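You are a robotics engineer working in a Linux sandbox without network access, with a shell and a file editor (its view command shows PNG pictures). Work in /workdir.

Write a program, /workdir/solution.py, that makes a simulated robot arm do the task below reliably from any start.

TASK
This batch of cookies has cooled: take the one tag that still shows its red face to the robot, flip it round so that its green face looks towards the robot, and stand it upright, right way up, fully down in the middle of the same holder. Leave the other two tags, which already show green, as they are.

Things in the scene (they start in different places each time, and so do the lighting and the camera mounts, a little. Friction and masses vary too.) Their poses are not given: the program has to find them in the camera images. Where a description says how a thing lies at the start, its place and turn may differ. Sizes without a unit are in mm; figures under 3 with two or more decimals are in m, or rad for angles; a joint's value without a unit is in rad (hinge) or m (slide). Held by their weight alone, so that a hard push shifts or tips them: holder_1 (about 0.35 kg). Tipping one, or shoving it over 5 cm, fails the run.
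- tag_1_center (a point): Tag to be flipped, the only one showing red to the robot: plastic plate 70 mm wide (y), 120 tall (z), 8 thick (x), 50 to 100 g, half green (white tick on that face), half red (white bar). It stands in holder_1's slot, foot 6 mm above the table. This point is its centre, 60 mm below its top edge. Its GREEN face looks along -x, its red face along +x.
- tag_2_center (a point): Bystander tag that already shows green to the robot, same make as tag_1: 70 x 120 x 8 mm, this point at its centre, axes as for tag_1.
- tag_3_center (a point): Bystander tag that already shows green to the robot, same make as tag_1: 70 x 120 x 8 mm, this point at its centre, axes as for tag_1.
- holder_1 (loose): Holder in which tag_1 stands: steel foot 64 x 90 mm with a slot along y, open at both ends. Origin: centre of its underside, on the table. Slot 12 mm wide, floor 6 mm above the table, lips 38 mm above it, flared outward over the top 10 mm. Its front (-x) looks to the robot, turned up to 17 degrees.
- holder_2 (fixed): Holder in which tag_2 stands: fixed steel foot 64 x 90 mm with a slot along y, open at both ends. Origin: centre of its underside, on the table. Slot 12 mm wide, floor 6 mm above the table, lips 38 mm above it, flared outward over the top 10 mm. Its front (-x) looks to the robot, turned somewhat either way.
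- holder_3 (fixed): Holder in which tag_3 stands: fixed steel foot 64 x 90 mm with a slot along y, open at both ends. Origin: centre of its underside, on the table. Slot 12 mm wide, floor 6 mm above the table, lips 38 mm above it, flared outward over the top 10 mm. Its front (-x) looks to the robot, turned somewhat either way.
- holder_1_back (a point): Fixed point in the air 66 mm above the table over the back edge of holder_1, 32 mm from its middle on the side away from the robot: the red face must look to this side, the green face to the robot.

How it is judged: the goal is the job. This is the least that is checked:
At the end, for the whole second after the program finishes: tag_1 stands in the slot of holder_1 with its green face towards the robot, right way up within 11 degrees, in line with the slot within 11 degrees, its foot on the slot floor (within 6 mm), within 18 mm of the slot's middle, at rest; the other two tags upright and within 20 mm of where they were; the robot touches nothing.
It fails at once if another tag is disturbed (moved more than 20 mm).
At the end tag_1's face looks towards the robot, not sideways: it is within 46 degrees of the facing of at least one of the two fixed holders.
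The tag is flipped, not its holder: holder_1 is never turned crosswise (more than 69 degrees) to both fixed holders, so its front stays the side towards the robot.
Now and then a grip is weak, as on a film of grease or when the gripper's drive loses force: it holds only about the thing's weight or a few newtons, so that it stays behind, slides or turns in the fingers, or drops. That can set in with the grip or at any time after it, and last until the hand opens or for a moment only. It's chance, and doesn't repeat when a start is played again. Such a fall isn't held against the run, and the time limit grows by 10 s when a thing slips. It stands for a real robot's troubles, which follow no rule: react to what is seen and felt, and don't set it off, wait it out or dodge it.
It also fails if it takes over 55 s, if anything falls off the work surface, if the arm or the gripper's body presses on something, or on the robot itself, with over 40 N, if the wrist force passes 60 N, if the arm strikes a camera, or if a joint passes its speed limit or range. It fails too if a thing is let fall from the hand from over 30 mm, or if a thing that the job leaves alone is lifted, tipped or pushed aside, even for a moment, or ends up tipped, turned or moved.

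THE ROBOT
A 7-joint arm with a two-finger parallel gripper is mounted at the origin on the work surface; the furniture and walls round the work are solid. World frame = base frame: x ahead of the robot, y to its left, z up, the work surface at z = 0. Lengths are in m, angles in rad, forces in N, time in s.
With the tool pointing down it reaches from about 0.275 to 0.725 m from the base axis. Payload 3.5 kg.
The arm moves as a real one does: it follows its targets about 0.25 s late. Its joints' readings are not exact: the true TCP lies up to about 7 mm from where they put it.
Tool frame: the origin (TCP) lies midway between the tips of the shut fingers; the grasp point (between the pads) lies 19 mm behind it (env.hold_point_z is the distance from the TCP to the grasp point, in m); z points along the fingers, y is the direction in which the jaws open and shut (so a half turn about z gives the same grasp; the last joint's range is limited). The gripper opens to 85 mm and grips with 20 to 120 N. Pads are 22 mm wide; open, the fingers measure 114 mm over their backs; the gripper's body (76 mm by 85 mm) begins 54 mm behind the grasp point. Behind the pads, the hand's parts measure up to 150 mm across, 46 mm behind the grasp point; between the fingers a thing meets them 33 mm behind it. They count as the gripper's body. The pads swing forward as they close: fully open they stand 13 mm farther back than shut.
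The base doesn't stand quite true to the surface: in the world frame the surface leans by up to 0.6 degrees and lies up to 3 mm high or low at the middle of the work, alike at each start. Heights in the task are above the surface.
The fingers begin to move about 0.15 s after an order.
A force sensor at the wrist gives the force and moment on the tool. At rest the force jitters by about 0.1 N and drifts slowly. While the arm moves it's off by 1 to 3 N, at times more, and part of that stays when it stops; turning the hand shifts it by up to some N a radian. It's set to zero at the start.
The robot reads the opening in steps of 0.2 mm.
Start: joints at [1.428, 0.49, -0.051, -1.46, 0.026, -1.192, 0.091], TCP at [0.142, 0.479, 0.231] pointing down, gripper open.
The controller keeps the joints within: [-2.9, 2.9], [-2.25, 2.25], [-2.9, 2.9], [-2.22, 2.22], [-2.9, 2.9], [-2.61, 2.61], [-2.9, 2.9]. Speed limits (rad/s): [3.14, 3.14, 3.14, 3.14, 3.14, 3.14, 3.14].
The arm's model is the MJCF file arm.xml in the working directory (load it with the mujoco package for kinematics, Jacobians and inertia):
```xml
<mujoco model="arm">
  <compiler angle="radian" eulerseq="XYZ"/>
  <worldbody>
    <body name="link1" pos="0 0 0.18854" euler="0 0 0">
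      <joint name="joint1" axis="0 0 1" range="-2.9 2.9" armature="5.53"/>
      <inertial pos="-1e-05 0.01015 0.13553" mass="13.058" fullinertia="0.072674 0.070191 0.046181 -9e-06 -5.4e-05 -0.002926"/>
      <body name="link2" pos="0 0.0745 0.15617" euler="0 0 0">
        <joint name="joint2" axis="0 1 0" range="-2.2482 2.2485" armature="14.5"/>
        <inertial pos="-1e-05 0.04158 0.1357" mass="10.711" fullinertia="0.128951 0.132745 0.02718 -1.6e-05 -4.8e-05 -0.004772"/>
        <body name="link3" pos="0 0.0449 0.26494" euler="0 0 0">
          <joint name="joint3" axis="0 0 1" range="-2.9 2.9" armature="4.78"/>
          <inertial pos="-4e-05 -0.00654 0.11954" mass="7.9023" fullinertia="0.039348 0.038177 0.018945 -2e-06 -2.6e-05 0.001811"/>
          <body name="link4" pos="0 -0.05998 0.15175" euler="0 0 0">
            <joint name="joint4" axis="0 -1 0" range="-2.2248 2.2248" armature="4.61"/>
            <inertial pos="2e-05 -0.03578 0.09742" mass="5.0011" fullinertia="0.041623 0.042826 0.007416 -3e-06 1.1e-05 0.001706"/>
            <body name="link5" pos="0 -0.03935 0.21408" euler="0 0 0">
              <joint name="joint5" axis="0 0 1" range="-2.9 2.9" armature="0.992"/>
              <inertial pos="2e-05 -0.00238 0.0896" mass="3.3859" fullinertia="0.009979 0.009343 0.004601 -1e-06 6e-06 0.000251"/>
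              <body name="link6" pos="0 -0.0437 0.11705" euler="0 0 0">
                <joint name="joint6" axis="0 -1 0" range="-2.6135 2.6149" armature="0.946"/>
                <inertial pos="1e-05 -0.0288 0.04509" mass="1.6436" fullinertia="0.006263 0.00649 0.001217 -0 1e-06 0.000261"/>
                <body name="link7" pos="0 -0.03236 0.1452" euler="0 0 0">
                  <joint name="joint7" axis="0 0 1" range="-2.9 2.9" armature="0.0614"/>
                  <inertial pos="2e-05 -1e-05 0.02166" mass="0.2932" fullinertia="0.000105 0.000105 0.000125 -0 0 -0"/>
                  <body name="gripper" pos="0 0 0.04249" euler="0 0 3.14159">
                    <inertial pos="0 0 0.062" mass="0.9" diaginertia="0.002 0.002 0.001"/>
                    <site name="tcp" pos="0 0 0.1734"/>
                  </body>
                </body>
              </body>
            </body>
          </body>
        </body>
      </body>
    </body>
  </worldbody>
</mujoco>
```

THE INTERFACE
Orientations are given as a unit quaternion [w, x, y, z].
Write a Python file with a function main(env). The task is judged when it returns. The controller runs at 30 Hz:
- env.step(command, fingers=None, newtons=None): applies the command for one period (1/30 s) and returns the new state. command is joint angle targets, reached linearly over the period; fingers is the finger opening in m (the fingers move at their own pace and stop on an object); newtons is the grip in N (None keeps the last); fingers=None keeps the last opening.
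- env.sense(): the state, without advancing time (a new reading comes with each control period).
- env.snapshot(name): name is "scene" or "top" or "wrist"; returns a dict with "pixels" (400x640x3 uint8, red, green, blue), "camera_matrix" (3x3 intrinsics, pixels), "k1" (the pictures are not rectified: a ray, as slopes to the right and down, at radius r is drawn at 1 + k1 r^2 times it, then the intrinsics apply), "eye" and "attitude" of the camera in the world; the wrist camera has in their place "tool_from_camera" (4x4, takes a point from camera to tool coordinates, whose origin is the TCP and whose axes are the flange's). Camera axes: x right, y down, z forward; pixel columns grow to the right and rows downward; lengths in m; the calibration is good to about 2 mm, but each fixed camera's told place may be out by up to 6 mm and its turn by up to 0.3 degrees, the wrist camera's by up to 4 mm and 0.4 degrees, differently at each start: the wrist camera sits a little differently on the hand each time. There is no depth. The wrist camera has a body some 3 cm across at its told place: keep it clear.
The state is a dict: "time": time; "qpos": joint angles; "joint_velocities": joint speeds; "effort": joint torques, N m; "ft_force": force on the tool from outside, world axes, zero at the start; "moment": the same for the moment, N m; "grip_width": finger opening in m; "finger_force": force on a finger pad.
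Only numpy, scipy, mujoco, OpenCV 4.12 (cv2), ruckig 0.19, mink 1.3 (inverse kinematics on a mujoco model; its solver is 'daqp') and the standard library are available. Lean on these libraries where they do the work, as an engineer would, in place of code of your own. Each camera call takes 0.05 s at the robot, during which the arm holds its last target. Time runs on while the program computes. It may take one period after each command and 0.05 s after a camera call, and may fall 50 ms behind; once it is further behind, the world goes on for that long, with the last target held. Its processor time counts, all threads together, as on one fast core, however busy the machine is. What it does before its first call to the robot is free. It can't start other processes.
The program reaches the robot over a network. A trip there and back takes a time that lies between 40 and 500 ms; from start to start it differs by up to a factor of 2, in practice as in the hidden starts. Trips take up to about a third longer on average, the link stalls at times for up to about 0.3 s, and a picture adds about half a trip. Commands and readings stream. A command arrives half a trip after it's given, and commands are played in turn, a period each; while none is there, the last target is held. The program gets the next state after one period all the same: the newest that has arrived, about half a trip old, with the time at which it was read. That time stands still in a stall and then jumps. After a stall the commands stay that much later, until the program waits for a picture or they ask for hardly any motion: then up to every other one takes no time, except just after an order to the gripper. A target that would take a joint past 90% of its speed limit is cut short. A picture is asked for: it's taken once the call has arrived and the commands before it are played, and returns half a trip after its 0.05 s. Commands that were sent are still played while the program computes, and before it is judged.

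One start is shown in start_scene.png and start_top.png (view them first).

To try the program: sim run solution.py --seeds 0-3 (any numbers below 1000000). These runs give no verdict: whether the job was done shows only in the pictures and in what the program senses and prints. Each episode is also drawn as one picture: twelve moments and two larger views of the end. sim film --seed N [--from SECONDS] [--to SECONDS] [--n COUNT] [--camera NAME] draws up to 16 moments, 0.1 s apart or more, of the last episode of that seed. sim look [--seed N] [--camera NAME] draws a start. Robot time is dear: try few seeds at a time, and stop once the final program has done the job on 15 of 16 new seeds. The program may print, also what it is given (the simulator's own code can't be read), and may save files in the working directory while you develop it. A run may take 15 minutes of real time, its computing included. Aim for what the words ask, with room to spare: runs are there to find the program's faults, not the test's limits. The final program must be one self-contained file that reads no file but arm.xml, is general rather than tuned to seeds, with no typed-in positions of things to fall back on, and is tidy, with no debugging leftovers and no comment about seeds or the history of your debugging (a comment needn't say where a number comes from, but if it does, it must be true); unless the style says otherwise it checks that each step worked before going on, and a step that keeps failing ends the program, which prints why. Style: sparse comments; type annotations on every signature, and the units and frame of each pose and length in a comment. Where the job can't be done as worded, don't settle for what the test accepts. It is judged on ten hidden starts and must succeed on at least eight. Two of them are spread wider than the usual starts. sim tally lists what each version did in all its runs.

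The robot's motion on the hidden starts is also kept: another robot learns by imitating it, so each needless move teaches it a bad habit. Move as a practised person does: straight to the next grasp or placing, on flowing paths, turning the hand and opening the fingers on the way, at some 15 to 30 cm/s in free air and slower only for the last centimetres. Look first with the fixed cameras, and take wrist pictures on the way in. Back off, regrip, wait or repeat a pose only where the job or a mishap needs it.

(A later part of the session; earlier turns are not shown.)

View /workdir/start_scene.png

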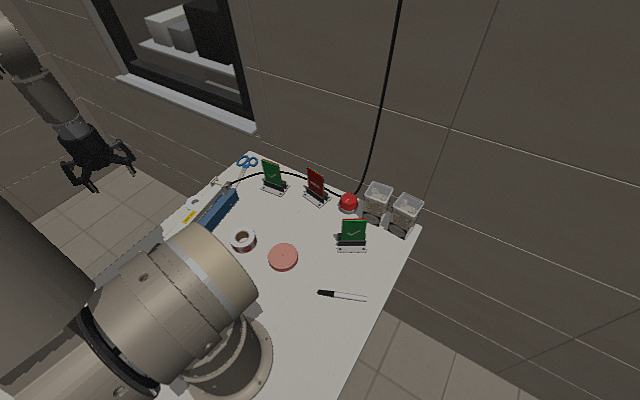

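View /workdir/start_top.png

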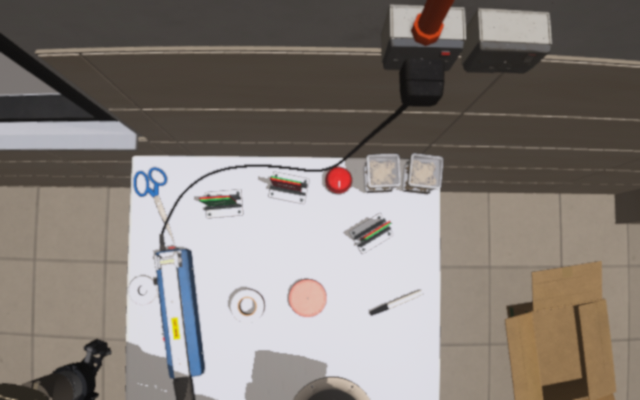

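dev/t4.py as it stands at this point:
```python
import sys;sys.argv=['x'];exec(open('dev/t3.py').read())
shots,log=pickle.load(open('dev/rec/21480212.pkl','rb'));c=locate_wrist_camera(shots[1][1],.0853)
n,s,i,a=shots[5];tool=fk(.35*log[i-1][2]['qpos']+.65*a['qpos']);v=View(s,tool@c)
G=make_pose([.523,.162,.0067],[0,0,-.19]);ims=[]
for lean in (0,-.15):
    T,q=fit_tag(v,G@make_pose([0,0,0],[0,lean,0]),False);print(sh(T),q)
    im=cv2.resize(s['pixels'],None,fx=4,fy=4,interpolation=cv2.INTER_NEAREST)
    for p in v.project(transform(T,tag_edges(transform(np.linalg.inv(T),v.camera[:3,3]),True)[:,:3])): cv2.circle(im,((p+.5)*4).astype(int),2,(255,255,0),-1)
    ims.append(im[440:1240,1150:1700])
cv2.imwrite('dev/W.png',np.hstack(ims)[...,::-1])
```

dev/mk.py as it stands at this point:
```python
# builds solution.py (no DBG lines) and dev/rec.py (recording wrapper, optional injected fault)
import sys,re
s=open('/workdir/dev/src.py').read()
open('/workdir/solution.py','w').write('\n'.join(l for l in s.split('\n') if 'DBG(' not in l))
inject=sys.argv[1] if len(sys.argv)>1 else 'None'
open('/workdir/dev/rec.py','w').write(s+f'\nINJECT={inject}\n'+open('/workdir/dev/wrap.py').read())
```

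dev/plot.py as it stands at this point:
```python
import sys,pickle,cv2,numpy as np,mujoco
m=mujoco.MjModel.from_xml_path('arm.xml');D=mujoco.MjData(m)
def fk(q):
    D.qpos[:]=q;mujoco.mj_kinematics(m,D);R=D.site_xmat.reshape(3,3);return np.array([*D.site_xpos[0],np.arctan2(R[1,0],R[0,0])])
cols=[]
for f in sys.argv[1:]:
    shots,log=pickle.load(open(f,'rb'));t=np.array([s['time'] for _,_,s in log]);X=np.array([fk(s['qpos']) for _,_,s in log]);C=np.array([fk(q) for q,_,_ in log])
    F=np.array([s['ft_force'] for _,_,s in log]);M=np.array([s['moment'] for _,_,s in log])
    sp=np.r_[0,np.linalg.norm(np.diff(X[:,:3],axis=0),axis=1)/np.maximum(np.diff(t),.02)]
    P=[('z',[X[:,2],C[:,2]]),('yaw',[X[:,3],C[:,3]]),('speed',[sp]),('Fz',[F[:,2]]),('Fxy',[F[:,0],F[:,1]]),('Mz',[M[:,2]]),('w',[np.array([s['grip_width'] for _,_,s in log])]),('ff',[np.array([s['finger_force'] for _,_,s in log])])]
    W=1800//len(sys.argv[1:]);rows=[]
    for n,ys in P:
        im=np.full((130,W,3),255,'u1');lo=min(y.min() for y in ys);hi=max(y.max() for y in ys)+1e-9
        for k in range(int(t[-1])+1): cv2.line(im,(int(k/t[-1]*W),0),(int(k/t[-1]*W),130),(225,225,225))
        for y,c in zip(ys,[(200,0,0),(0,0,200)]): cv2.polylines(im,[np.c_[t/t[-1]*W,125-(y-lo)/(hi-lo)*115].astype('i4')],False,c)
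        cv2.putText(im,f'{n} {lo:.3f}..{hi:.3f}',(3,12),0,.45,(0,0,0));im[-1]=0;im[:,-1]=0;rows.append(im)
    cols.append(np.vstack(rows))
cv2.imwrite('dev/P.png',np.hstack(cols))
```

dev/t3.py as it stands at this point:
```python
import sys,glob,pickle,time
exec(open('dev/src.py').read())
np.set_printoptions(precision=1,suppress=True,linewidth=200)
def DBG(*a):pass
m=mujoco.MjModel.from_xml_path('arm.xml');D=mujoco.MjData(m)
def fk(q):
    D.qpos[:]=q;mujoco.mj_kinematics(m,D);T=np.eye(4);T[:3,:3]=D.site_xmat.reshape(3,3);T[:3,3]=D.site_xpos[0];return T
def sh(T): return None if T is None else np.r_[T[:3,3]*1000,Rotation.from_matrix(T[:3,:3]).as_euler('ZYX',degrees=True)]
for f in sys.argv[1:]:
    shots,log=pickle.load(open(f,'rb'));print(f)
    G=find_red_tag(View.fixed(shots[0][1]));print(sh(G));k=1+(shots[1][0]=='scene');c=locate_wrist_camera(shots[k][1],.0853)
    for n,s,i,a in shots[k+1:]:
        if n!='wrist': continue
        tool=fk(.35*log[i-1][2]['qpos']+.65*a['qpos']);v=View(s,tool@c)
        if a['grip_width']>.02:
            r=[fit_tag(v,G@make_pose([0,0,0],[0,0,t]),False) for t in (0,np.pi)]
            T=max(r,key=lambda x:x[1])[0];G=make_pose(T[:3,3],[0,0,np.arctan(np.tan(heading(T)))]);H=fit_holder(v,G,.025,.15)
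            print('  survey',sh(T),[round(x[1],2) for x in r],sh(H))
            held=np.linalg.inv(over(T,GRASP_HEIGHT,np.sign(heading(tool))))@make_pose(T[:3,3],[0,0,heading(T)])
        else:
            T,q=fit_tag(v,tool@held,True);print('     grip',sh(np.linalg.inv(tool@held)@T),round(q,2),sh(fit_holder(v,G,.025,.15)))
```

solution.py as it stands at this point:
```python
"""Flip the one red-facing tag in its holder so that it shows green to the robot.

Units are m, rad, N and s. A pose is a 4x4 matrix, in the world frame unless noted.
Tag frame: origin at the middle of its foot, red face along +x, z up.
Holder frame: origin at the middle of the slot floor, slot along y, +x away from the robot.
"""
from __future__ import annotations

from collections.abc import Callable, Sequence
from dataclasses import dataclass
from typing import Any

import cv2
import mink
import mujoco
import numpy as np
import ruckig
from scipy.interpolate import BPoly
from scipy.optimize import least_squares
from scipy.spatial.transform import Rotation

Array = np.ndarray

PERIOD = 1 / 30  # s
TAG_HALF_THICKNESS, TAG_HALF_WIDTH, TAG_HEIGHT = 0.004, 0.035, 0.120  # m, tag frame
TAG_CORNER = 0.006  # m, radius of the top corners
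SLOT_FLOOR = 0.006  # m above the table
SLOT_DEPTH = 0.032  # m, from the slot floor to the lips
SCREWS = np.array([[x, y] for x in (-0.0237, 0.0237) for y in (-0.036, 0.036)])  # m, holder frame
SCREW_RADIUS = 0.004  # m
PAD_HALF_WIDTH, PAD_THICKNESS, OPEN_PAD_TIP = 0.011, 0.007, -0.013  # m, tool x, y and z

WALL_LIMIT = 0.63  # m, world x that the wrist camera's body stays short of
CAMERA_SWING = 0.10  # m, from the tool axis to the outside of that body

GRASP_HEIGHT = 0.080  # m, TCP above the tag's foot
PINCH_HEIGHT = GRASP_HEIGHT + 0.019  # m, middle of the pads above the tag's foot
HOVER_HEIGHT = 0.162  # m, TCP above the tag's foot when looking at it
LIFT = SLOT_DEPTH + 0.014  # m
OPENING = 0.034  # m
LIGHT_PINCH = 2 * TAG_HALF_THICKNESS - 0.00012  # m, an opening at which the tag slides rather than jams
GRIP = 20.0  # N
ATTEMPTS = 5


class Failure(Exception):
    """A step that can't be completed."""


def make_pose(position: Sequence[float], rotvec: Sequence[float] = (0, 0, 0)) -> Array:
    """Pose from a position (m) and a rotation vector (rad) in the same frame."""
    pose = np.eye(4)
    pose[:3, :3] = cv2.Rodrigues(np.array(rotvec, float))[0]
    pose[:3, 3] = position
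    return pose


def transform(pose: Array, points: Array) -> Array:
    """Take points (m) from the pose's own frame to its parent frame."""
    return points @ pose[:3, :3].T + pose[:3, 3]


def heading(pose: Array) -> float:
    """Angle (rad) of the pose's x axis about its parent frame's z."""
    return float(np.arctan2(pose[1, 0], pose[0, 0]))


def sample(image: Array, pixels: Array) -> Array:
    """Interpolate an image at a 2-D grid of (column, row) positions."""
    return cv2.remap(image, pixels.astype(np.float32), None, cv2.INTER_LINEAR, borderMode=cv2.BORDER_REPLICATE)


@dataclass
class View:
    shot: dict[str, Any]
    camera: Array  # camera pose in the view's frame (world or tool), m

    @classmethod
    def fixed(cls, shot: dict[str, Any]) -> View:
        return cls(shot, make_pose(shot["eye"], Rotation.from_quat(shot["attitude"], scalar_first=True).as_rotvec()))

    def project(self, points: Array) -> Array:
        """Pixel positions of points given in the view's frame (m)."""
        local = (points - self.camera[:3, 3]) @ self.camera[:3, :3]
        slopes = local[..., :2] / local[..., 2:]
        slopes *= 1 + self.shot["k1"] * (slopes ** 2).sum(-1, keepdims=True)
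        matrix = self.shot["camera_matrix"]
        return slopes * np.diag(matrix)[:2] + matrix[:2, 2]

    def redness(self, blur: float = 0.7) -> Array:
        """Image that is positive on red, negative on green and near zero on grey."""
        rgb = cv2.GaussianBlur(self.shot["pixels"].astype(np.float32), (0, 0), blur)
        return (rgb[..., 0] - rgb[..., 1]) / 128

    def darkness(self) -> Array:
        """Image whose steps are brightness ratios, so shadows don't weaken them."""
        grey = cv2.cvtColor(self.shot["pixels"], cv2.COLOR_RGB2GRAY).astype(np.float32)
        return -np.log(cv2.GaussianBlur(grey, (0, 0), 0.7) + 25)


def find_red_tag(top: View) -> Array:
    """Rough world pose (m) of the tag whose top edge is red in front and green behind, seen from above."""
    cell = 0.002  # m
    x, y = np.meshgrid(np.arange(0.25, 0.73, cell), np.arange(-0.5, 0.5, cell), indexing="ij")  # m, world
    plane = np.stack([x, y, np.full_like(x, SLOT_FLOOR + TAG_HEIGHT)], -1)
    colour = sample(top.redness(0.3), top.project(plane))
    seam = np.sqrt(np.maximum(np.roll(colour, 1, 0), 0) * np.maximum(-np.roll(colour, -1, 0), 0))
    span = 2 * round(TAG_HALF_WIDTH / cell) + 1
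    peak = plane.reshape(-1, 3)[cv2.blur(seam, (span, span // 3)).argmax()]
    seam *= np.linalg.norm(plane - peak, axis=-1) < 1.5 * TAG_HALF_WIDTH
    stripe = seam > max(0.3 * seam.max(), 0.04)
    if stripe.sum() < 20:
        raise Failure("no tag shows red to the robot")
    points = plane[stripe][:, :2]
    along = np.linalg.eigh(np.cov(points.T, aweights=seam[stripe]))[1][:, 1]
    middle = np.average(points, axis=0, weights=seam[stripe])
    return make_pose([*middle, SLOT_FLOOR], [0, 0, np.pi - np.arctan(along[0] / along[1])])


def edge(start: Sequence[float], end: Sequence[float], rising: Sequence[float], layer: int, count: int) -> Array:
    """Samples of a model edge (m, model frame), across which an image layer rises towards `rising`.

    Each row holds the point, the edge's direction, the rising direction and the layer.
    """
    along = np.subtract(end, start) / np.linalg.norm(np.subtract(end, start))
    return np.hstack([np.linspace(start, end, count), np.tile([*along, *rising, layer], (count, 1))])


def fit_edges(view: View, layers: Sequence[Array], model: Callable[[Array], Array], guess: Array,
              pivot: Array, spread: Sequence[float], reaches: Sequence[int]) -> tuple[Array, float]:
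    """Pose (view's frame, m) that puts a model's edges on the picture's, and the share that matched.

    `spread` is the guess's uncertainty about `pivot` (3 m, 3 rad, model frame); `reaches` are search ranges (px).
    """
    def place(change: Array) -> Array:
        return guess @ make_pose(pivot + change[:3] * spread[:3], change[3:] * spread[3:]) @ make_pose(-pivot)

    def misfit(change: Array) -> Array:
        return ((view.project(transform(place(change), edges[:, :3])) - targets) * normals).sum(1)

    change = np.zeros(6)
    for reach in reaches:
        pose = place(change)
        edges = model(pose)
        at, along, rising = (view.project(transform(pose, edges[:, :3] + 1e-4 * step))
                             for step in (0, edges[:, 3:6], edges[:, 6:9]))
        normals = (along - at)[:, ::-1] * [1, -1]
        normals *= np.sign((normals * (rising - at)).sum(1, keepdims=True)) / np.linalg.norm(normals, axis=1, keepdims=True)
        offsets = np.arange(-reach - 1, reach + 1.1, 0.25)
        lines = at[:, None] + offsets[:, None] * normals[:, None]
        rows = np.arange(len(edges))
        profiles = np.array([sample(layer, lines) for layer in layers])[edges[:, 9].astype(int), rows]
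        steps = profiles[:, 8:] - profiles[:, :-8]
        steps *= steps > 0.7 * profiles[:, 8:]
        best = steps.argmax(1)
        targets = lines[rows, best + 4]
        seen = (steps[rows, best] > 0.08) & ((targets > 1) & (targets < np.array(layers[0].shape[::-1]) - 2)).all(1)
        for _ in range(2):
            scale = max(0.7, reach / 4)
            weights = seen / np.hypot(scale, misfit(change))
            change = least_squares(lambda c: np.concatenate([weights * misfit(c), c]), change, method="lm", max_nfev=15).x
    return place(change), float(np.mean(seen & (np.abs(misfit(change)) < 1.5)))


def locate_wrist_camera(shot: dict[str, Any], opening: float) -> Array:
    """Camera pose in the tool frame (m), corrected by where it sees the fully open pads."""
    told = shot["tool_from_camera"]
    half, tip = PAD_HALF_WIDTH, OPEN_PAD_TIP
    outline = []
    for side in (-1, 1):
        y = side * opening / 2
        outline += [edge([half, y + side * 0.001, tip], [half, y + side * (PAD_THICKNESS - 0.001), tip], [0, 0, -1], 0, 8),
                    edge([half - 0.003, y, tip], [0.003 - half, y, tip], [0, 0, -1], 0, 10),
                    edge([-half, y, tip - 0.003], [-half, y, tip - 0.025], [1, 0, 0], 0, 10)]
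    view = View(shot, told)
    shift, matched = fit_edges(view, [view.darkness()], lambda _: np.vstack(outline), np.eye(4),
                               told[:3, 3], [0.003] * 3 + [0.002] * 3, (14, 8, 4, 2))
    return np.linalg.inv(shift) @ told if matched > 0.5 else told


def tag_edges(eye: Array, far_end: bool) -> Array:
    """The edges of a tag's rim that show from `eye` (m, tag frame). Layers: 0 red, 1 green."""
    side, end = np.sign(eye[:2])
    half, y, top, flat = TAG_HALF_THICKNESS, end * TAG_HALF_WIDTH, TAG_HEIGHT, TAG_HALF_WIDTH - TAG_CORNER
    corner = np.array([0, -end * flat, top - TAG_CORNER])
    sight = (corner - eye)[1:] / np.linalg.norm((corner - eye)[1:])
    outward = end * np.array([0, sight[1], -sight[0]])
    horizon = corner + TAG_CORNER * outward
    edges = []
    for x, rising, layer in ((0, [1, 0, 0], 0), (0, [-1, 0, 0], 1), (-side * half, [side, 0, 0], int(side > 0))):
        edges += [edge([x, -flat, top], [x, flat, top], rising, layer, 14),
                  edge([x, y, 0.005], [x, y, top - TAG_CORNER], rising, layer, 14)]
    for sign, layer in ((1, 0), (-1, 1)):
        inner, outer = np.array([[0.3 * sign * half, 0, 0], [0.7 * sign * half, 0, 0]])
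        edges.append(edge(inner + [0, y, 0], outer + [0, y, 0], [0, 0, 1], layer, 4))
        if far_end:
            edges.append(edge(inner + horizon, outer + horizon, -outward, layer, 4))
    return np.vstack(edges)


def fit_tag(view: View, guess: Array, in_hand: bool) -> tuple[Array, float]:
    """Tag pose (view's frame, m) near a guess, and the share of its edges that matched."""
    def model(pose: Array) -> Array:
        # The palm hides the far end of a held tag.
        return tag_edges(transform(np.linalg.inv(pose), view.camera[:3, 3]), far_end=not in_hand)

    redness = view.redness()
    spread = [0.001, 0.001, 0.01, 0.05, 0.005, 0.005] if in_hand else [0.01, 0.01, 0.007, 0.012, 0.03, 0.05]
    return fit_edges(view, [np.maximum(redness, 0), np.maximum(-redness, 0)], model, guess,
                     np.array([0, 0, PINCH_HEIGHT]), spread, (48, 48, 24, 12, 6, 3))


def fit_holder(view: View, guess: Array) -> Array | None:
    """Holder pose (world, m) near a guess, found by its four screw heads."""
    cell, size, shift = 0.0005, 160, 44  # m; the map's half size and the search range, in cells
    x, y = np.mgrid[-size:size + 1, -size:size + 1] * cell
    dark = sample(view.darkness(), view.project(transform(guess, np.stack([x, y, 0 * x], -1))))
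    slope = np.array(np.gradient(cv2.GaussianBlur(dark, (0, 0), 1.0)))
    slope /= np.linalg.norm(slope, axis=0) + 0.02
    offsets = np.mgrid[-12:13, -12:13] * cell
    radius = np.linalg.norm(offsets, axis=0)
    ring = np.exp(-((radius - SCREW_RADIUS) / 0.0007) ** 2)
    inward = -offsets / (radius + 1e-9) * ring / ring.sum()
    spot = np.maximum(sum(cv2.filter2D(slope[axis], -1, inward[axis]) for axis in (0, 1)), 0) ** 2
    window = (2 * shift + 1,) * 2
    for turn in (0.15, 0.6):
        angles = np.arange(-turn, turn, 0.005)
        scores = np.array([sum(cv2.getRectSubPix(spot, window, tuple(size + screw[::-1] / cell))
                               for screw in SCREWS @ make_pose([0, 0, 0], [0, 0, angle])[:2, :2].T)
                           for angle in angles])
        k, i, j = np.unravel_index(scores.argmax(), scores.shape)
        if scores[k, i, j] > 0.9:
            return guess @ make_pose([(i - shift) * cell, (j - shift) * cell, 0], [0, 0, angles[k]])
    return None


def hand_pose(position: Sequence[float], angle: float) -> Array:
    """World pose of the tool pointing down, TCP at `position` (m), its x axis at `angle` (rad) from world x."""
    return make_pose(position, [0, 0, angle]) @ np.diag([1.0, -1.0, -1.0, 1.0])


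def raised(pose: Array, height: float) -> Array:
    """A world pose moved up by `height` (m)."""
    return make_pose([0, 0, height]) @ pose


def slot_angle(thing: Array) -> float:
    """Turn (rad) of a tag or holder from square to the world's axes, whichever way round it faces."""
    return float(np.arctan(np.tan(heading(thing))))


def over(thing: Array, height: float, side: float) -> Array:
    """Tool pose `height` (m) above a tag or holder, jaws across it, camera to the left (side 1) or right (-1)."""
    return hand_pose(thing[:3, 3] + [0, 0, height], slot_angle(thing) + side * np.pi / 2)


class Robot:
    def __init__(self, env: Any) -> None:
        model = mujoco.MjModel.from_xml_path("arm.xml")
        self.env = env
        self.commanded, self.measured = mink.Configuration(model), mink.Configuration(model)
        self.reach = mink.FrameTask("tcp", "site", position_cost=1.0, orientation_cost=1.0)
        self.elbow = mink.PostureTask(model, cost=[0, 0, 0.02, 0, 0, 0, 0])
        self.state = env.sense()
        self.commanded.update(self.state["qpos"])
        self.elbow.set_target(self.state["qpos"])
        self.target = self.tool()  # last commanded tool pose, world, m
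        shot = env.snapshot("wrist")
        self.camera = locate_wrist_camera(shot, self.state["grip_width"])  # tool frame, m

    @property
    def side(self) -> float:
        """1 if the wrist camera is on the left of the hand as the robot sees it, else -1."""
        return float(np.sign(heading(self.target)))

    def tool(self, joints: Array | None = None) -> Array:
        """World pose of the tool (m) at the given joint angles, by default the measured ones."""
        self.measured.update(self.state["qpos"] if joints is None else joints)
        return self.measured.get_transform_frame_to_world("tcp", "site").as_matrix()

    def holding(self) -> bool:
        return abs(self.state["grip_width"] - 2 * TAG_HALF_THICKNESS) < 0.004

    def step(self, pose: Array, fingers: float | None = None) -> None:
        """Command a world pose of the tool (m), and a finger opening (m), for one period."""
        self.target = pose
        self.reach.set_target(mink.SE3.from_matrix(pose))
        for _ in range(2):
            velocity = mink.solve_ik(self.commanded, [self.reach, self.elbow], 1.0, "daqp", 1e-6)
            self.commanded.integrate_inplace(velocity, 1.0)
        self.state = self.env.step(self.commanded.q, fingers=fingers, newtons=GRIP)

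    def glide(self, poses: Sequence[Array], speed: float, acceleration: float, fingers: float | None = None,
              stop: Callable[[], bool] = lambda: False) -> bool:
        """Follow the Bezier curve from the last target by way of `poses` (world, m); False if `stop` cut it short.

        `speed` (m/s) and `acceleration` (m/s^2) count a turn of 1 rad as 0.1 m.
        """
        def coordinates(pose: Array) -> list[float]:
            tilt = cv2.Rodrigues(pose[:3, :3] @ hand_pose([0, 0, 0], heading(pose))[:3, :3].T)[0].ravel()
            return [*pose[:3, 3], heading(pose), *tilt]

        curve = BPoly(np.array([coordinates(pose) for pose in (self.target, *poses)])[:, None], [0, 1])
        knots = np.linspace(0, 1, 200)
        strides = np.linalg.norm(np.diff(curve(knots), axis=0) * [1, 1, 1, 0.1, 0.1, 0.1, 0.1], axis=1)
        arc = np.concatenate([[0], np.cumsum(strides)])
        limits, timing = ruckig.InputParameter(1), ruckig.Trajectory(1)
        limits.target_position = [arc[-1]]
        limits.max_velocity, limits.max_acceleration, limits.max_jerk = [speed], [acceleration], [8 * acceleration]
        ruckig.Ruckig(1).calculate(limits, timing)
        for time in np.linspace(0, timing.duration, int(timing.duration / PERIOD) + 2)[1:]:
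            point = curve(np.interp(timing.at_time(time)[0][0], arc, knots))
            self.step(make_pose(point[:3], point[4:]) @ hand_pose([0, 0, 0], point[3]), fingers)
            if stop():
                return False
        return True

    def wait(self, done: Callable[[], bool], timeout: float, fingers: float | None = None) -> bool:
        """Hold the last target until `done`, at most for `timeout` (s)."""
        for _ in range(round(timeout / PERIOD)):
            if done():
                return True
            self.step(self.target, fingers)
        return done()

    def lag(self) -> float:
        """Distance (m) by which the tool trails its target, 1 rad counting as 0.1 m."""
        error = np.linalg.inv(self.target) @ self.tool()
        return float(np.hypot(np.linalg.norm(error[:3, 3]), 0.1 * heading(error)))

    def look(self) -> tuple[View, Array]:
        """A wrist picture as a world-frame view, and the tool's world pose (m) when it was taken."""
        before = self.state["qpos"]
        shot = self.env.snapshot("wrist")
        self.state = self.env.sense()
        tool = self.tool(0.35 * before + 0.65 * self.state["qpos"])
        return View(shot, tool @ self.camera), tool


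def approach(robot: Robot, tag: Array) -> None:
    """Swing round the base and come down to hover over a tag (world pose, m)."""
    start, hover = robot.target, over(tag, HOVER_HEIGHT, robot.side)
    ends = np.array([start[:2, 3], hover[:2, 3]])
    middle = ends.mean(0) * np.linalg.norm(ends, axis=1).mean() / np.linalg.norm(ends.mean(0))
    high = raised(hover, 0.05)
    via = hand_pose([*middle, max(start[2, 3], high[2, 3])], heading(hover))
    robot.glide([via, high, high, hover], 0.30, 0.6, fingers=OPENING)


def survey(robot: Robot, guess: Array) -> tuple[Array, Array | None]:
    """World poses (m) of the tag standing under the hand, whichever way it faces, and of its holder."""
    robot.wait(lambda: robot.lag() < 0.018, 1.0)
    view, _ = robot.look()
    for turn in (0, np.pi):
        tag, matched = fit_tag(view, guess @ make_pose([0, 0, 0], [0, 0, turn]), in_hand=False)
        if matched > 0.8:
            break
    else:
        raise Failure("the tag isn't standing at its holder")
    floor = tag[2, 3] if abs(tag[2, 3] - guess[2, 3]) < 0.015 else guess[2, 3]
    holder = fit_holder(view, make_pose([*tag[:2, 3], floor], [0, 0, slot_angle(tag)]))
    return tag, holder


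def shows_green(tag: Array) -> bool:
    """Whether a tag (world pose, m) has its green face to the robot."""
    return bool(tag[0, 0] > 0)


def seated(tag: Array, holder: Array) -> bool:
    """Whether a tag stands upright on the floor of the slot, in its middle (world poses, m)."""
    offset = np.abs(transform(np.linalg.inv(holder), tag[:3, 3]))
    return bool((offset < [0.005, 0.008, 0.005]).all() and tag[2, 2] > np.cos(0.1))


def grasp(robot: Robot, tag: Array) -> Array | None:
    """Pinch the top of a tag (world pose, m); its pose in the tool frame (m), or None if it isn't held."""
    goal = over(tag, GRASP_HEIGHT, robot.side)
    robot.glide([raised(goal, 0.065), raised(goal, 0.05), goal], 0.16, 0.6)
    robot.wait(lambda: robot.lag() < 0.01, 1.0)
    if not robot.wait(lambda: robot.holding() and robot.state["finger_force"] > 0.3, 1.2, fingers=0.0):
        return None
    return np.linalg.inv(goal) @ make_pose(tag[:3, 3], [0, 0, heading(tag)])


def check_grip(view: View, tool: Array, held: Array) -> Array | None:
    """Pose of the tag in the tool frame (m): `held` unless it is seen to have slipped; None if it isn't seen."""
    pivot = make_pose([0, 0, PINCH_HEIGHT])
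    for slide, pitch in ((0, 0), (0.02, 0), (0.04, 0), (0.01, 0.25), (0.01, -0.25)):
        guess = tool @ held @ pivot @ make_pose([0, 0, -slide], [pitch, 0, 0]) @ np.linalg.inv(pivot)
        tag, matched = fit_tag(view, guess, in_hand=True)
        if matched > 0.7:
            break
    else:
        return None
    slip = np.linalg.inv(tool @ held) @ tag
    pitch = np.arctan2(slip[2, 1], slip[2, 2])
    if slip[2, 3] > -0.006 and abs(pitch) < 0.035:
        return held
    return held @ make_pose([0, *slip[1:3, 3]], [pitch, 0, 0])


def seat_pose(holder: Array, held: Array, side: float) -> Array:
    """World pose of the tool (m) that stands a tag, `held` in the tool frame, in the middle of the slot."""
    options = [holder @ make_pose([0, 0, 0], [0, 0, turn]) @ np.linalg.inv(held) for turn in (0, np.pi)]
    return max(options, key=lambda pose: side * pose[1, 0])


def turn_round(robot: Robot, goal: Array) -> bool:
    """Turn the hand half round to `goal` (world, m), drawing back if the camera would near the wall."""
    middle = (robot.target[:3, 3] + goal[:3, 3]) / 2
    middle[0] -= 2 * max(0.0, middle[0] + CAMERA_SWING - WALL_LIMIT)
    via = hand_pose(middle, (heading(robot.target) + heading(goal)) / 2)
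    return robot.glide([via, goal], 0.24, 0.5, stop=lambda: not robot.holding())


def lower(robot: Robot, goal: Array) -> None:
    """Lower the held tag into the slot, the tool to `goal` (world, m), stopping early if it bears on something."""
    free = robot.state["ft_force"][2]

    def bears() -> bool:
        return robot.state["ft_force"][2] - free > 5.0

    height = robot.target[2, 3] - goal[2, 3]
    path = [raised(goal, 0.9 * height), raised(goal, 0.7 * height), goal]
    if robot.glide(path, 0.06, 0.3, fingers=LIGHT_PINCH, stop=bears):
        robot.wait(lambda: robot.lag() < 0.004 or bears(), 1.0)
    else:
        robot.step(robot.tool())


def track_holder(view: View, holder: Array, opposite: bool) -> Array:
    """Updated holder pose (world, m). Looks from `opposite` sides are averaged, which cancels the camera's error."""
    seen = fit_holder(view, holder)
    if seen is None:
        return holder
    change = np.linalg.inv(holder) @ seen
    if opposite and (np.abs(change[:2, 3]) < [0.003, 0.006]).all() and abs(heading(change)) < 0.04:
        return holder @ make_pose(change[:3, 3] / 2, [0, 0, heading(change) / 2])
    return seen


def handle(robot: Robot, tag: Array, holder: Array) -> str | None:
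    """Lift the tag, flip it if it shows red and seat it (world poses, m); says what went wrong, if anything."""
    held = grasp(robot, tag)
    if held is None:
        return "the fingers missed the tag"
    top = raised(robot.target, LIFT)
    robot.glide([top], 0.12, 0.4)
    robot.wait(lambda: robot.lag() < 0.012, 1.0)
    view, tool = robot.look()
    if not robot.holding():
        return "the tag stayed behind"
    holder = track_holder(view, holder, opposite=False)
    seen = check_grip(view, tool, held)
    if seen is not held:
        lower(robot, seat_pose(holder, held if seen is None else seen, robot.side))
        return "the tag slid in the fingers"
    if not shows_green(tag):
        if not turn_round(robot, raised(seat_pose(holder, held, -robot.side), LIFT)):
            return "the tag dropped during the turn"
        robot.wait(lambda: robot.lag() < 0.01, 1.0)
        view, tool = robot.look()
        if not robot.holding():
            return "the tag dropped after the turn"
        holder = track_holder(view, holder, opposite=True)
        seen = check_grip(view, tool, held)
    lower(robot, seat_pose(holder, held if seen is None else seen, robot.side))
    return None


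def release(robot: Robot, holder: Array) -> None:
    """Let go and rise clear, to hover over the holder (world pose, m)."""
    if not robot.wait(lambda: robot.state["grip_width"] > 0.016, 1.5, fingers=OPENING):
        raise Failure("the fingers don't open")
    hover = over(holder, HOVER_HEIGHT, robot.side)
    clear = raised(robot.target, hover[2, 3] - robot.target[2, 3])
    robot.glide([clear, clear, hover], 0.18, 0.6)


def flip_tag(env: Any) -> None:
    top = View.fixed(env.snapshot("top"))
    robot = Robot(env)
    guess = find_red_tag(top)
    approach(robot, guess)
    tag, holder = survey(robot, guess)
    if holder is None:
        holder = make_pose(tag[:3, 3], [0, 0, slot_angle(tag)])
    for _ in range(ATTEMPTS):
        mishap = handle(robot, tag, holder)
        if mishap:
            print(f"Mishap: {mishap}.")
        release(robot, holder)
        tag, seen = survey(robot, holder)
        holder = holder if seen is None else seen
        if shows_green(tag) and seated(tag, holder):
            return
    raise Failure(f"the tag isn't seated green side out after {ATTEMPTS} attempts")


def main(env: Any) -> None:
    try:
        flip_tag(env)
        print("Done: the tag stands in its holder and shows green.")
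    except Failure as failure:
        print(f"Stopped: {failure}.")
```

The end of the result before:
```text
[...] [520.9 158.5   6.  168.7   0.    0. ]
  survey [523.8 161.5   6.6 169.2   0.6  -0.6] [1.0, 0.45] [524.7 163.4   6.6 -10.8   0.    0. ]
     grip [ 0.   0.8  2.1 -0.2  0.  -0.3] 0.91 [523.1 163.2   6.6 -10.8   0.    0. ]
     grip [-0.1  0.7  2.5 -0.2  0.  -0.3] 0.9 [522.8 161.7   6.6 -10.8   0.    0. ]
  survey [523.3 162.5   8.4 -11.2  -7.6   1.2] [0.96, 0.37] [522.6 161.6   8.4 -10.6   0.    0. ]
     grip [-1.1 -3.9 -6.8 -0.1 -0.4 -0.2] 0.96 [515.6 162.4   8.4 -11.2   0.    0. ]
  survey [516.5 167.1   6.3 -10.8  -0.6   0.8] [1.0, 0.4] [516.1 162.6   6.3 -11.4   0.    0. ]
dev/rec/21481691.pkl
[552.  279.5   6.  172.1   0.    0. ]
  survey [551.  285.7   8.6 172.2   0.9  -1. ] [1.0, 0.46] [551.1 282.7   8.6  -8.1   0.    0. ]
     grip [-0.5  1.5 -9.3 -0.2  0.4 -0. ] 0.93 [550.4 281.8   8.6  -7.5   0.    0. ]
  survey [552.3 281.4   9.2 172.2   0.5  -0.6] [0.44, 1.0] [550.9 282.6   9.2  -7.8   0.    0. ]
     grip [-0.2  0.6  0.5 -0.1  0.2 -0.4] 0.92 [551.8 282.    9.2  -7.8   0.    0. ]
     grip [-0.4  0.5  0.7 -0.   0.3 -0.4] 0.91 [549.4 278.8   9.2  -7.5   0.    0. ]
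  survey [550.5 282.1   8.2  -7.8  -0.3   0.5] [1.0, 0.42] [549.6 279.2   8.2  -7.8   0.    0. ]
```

```bash
cd /workdir; python - <<'E'
s=open('dev/src.py').read()
def rep(a,b,new):
    global s
    i=s.index(a);j=s.index(b) if b else len(s);s=s[:i]+new+s[j:]
rep("        normals = unit((along - at)","        best = steps.argmax",'''        along = unit(along - at)
        normals = along[:, ::-1] * [1, -1]
        normals *= np.sign((normals * (rising - at)).sum(1, keepdims=True))
        lines = at[:, None] + np.arange(-reach - 1, reach + 1.1, 0.25)[:, None] * normals[:, None]
        rows = np.arange(len(edges))
        # A step has to show on two neighbouring lines, which rules out edges that run at a slant.
        profiles = np.array([[sample(layer, lines + side * along[:, None]) for layer in layers]
                             for side in (-0.7, 0.7)])[:, edges[:, 9].astype(int), rows]
        steps = (profiles[..., 8:] - profiles[..., :-8]).min(0)
        steps *= steps > 0.65 * profiles[..., 8:].max(0)
''')
open('dev/src.py','w').write(s)
E
python dev/t4.py; OMP_NUM_THREADS=1 python dev/t3.py dev/old/2144[09]*.pkl dev/old/21451*.pkl dev/rec/*.pkl | cut -c1-115
```

```text
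[523.6 162.3   8.2 -11.2  -7.8   1.1] 0.93
[523.8 162.3   8.2 -11.2  -7.9   1.2] 0.9
dev/old/21440569.pkl
[492.5 242.7   6.  163.6   0.    0. ]
  survey [490.6 251.6   9.1 164.7   0.3  -0.7] [0.98, 0.51] [491.  249.4   9.1 -16.5   0.    0. ]
     grip [ 0.1  0.7  3.6 -0.1 -0.  -0.3] 0.89 [489.3 248.8   9.1 -15.3   0.    0. ]
     grip [-0.1  0.8  2.9 -0.1 -0.  -0.3] 0.89 [489.3 246.8   9.1 -15.1   0.    0. ]
  survey [490.6 248.8   5.3 -14.3  -1.2   0.7] [0.95, 0.38] [489.3 247.6   5.3 -15.4   0.    0. ]
dev/old/21440632.pkl
[ 465.2  110.8    6.  -165.5    0.     0. ]
  survey [ 472.4  110.3    7.  -165.1    1.1   -0.2] [0.96, 0.44] [471.5 113.7   7.   16.1   0.    0. ]
     grip [ 0.   1.2  1.   0.  -0.1  0.2] 0.92 [470.8 112.5   7.   15.2   0.    0. ]
     grip [-0.3  1.   1.6 -0.   0.   0. ] 0.92 [470.8 110.4   7.   16.1   0.    0. ]
  survey [470.  112.8   4.6  15.9  -0.4   0.4] [0.96, 0.39] [470.6 110.8   4.6  15.6   0.    0. ]
dev/old/21440663.pkl
[ 468.2  108.1    6.  -177.4    0.     0. ]
  survey [ 471.6  119.1    7.6 -177.3    0.9   -0.4] [0.96, 0.38] [472.2 117.2   7.6   2.9   0.    0. ]
     grip [ 0.2  1.4  2.2 -0.1 -0.   0.1] 0.89 [470.7 116.6   7.6   2.7   0.    0. ]
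     grip [ 0.   1.4  2.3 -0.1 -0.   0.1] 0.88 [470.3 114.1   7.6   3.8   0.    0. ]
  survey [470.6 117.1   5.1   3.6  -1.6   0.8] [0.94, 0.36] [470.2 115.    5.1   3.    0.    0. ]
dev/old/21440777.pkl
[ 477.2 -188.5    6.   167.9    0.     0. ]
  survey [ 478.7 -189.5    4.3  167.2    1.2   -0.5] [0.97, 0.47] [ 479.  -188.     4.3  -13.9    0.     0. ]
     grip [-0.4  0.4  1.3 -0.2  0.1 -0.4] 0.91 [ 478.4 -188.4    4.3  -13.1    0.     0. ]
     grip [-0.7  0.8  1.3 -0.1  0.2 -0.1] 0.91 [ 476.2 -188.9    4.3  -12.8    0.     0. ]
  survey [ 476.2 -188.     5.   -13.7   -0.4    0.4] [0.96, 0.37] [ 476.4 -189.1    5.   -13.1    0.     0. ]
dev/old/21449125.pkl
[428.9 139.3   6.  172.    0.    0. ]
  survey [433.7 147.1   7.2 172.6   0.9  -0.8] [0.96, 0.4] [433.2 143.2   7.2  -7.2   0.    0. ]
     grip [ 0.   1.4  2.5 -0.2  0.1 -0.2] 0.86 [432.1 142.8   7.2  -7.2   0.    0. ]
     grip [ -0.2   0.9 -17.8  -0.2   0.1  -0.2] 0.9 None
  survey [430.3 131.    5.4  -7.6  -0.9   0.7] [0.96, 0.33] [433.8 149.7   5.4  -7.    0.    0. ]
     grip [-0.9 -0.1 -2.5 -0.1 -0.1  0.5] 0.95 [430.7 149.1   5.4  -7.3   0.    0. ]
dev/old/21451907.pkl
[496.8 181.6   6.  171.5   0.    0. ]
  survey [499.6 187.2   7.7 172.2   1.   -0.4] [0.98, 0.46] [499.7 188.2   7.7  -8.9   0.    0. ]
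     grip [-0.6 -0.1 -0.7 -0.1  0.3 -0.6] 0.91 [498.6 187.4   7.7  -7.8   0.    0. ]
  survey [502.4 178.5   7.5 171.4   1.2  -0.3] [0.53, 0.99] [503.4 188.5   7.5  -8.9   0.    0. ]
     grip [-0.6  0.8 -1.7 -0.   0.3 -0.1] 0.91 [499.9 188.5   7.5  -7.5   0.    0. ]
dev/rec/21477447.pkl
[407.3 244.    6.  167.    0.    0. ]
  survey [409.3 251.3   7.7 167.7   0.5  -0.7] [0.99, 0.48] [408.6 248.4   7.7 -11.7   0.    0. ]
     grip [  1.8   0.9 -31.9   0.1  -0.5   0.1] 0.88 [408.5 247.9   7.7 -11.4   0.    0. ]
  survey [406.9 247.4   6.3 168.2   1.7  -0.3] [0.34, 0.98] [408.  247.7   6.3 -11.5   0.    0. ]
     grip [ 0.   0.4  1.1 -0.1 -0.1 -0.4] 0.91 [406.4 247.5   6.3 -11.8   0.    0. ]
     grip [-0.3  0.4  1.2 -0.   0.  -0.4] 0.9 [406.  245.5   6.3 -10.6   0.    0. ]
  survey [407.  248.4   3.2 -11.2  -0.9   0.8] [0.97, 0.39] [406.  246.1   3.2 -11.5   0.    0. ]
dev/rec/21478718.pkl
[415.4 -66.1   6.  164.    0.    0. ]
  survey [429.7 -64.5   3.9 164.6   1.5  -0.4] [0.96, 0.36] [431.  -59.7   3.9 -15.6   0.    0. ]
     grip [-0.2  1.6  1.4 -0.2  0.2 -0. ] 0.9 [430.2 -60.5   3.9 -15.1   0.    0. ]
     grip [ -1.6   0.8 -21.8   0.1   0.7   0.3] 0.95 [427.8 -59.9   3.9 -15.1   0.    0. ]
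dev/rec/21480212.pkl
[520.9 158.5   6.  168.7   0.    0. ]
  survey [523.9 161.5   6.8 169.2   0.7  -0.5] [0.97, 0.41] [524.8 163.3   6.8 -10.8   0.    0. ]
     grip [-0.   0.7  2.4 -0.2  0.1 -0.3] 0.88 [523.2 163.1   6.8 -10.8   0.    0. ]
     grip [-0.2  0.7  2.2 -0.2  0.1 -0.3] 0.89 [522.5 161.7   6.8 -10.6   0.    0. ]
  survey [523.6 162.3   8.2 -11.1  -7.8   1.1] [0.94, 0.33] [522.9 161.4   8.2 -10.6   0.    0. ]
     grip [-1.  -4.1 -6.7 -0.1 -0.5 -0.3] 0.96 [515.4 162.3   8.2 -11.1   0.    0. ]
  survey [516.6 167.    6.7 -10.9  -0.7   0.8] [0.96, 0.36] [516.2 162.5   6.7 -11.4   0.    0. ]
dev/rec/21481691.pkl
[552.  279.5   6.  172.1   0.    0. ]
  survey [551.  285.7   8.8 172.2   1.   -0.9] [0.95, 0.42] [551.1 282.6   8.8  -8.1   0.    0. ]
     grip [-0.6  1.3 -9.1 -0.2  0.4 -0.2] 0.91 [550.5 281.7   8.8  -7.8   0.    0. ]
  survey [552.4 281.3   9.1 172.2   0.5  -0.7] [0.43, 0.97] [551.1 282.5   9.1  -7.8   0.    0. ]
     grip [-0.3  0.6  0.3 -0.1  0.2 -0.6] 0.91 [552.  281.9   9.1  -7.8   0.    0. ]
     grip [-0.4  0.4  0.7 -0.   0.3 -0.5] 0.88 [549.5 278.7   9.1  -7.5   0.    0. ]
  survey [550.5 282.4   8.1  -7.8  -0.3   0.7] [0.97, 0.39] [549.6 279.    8.1  -8.    0.    0. ]
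```

```bash
cd /workdir; python - <<'E'
s=open('dev/src.py').read()
a=s.index("    for turn in (0, np.pi):\n        tag, matched");b=s.index("    floor = tag[2, 3]")
s=s[:a]+'''    fits = [fit_tag(view, guess @ make_pose([0, 0, 0], [0, 0, turn]), in_hand=False) for turn in (0, np.pi)]
    tag, matched = max(fits, key=lambda fit: fit[1])
    if matched < 0.7:
        raise Failure("the tag isn't standing at its holder")
'''+s[b:]
open('dev/src.py','w').write(s)
E
cat > dev/t5.py <<'E'
import sys;sys.argv=['x'];exec(open('dev/t3.py').read())
rng=np.random.default_rng(0)
for f in sorted(glob.glob('dev/old/*.pkl')+glob.glob('dev/rec/*.pkl')):
    shots,log=pickle.load(open(f,'rb'));k=1+(shots[1][0]=='scene');c=locate_wrist_camera(shots[k][1],.0853)
    G=find_red_tag(View.fixed(shots[0][1]));n,s,i,a=shots[k+1];v=View(s,fk(.35*log[i-1][2]['qpos']+.65*a['qpos'])@c)
    T,_=fit_tag(v,G,False);bad=[]
    for _ in range(40):
        d=rng.uniform(-1,1,4)*[.022,.022,.008,.08];P,q=fit_tag(v,make_pose(T[:3,3]+d[:3],[0,0,heading(T)+d[3]]),False)
        e=np.linalg.norm((P-T)[:3,3])
        if e>.004: bad.append(((d*1000).round().tolist(),round(e*1000),round(q,2)))
    print(sh(np.linalg.inv(G)@T)[:4],len(bad),bad[:4])
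E
OMP_NUM_THREADS=1 python dev/t5.py
```

```bash
cd /workdir; mv dev/rec/*.pkl dev/old
i=14; for inj in "(4,22,200,0.0085)" "(4,22,12,0.0085)" "(4,1,6,0.009)" "(5,12,2,0.009)"; do echo $inj; python dev/mk.py "$inj"; sim run dev/rec.py --seeds $i | grep -v screws; i=$((i+1)); done; python dev/plot.py dev/rec/*.pkl
```

View /workdir/dev/P.png

```text
[ 4.4 -8.   3.1  1. ] 0 []
[-6.8  2.3  1.   0.4] 1 [([-17.0, 19.0, 3.0, 52.0], 24, 0.29)]
[ -3.9 -10.8   1.6   0.1] 1 [([-8.0, 22.0, -4.0, 53.0], 22, 0.28)]
[-1.6  0.6 -1.7 -0.7] 1 [([3.0, 21.0, -1.0, 55.0], 4, 0.83)]
[-10.9  -3.5  -1.2   0.8] 0 []
[-3.6 -8.4  1.2  0.6] 0 []
[-2.4 -9.3 -0.4 -0. ] 1 [([-10.0, 19.0, -6.0, 43.0], 5, 0.87)]
[-1.9 -6.   1.7  0.7] 1 [([-19.0, -21.0, -5.0, -58.0], 5, 0.91)]
[-0.2 -7.5  1.7  0.7] 0 []
[-13.3  -5.5  -2.1   0.6] 0 []
[-2.4 -3.5  0.8  0.5] 0 []
[ 1.8 -6.   2.8  0.2] 0 []
```

```text
(4,22,200,0.0085)
seed 14: ran (15.55 s, 0.32 s of it while the program computed)
  peaks (forces smoothed over 0.04 s; joint_speed as a share of its limit): {'wrist_N': 9.44, 'joint_speed': 0.75}
  printed:
    2.9 survey [ 423.6   78.     4.7 -167.     1.1   -0.2] [423.9  79.1   4.7  12.7   0.    0. ] 0.97
    5.4 grip [ 0.1  0.9  1.8 -0.1 -0.1  0.1] 0.9
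    5.4 holder [423.1  77.9   4.7  13.    0.    0. ]
    7.7 grip [ -1.7  -2.2 -23.8   0.1   0.5  -1. ] 0.96
    7.7 holder [423.   76.4   4.7  13.3   0.    0. ]
    Mishap: the tag slid in the fingers.
    8.9 survey [422.7  85.5   6.1  12.8  -1.1   0.4] [423.3  76.4   6.1  13.1   0.    0. ] 0.94
    11.4 grip [-0.6  0.3 -3.6 -0.1 -0.2  0.4] 0.97
    11.4 holder [422.4  75.6   6.1  13.1   0.    0. ]
    14.2 survey [422.9  75.5   6.3  12.8  -0.8   0.4] [422.8  76.    6.3  13.1   0.    0. ] 0.97
    Done: the tag stands in its holder and shows green.
    /workdir/dev/rec/21502108.pkl
seed 14 drawn, picture: /workdir/pics/film_26_14.png
1 run
(4,22,12,0.0085)
seed 15: ran (14.85 s, 0.19 s of it while the program computed)
  peaks (forces smoothed over 0.04 s; joint_speed as a share of its limit): {'wrist_N': 11.05, 'joint_speed': 0.83}
  printed:
    3.7 survey [ 455.6 -171.4    3.2  164.3    0.8   -0.3] [ 457.4 -165.2    3.2  -15.4    0.     0. ] 0.94
    6.2 grip [-0.1  0.5  1.3 -0.1 -0.1  0. ] 0.92
    6.2 holder [ 456.3 -165.4    3.2  -15.7    0.     0. ]
    8.4 grip [-0.1  1.1 -8.5 -0.1  0.   0.1] 0.97
    8.5 holder [ 456.4 -164.9    3.2  -15.7    0.     0. ]
    Mishap: the tag slid in the fingers.
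    13.5 survey [ 458.1 -162.4    4.9  -15.7   -0.1    0.7] [ 456.4 -164.5    4.9  -15.4    0.     0. ] 0.97
    Done: the tag stands in its holder and shows green.
    /workdir/dev/rec/21503725.pkl
seed 15 drawn, picture: /workdir/pics/film_27_15.png
1 run
(4,1,6,0.009)
seed 16: ran (13.39 s, 0.36 s of it while the program computed)
  peaks (forces smoothed over 0.04 s; joint_speed as a share of its limit): {'wrist_N': 7.95, 'joint_speed': 0.75}
  printed:
    2.7 survey [474.6 223.2   7.8 175.6   1.1  -0.5] [474.3 218.7   7.8  -4.6   0.    0. ] 0.96
    5.2 grip [-0.1  1.6  1.1 -0.2  0.1  0.1] 0.86
    5.2 holder [473.7 217.7   7.8  -4.4   0.    0. ]
    7.5 grip [ -2.2   0.9 -45.3   0.2   0.8   1. ] 0.51
    7.5 grip [ -2.9   3.2 -56.4   0.3   0.6   2.4] 0.64
    7.5 grip [ -3.2   4.8 -63.4   0.2   0.4   3.6] 0.78
    7.6 holder [471.9 226.4   7.8   2.8   0.    0. ]
    Mishap: the tag slid in the fingers.
    12.1 survey [471.8 231.6   5.4   2.5  -0.7   0.6] [472.  226.6   5.4  -0.4   0.    0. ] 0.92
    Done: the tag stands in its holder and shows green.
    /workdir/dev/rec/21505208.pkl
seed 16 drawn, picture: /workdir/pics/film_28_16.png
1 run
(5,12,2,0.009)
seed 17: ran (11.42 s, 0.27 s of it while the program computed)
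  peaks (forces smoothed over 0.04 s; joint_speed as a share of its limit): {'wrist_N': 9.27, 'joint_speed': 0.75}
  printed:
    3.5 survey [ 436.7 -139.4    3.7  175.7    1.4   -0.3] [ 436.4 -142.3    3.7   -4.3    0.     0. ] 0.96
    6.0 grip [-0.3  0.9  0.8 -0.2  0.1 -0.1] 0.92
    6.0 holder [ 435.9 -142.8    3.7   -4.3    0.     0. ]
    8.2 grip [-0.4  1.   1.  -0.1  0.1  0.1] 0.91
    8.3 holder [ 433.8 -144.2    3.7   -4.6    0.     0. ]
    10.1 survey [ 433.5 -141.9    5.1   -4.7    0.4    0.2] [ 434.4 -143.5    5.1   -4.7    0.     0. ] 0.97
    Done: the tag stands in its holder and shows green.
    /workdir/dev/rec/21506564.pkl
seed 17 drawn, picture: /workdir/pics/film_29_17.png
1 run
```

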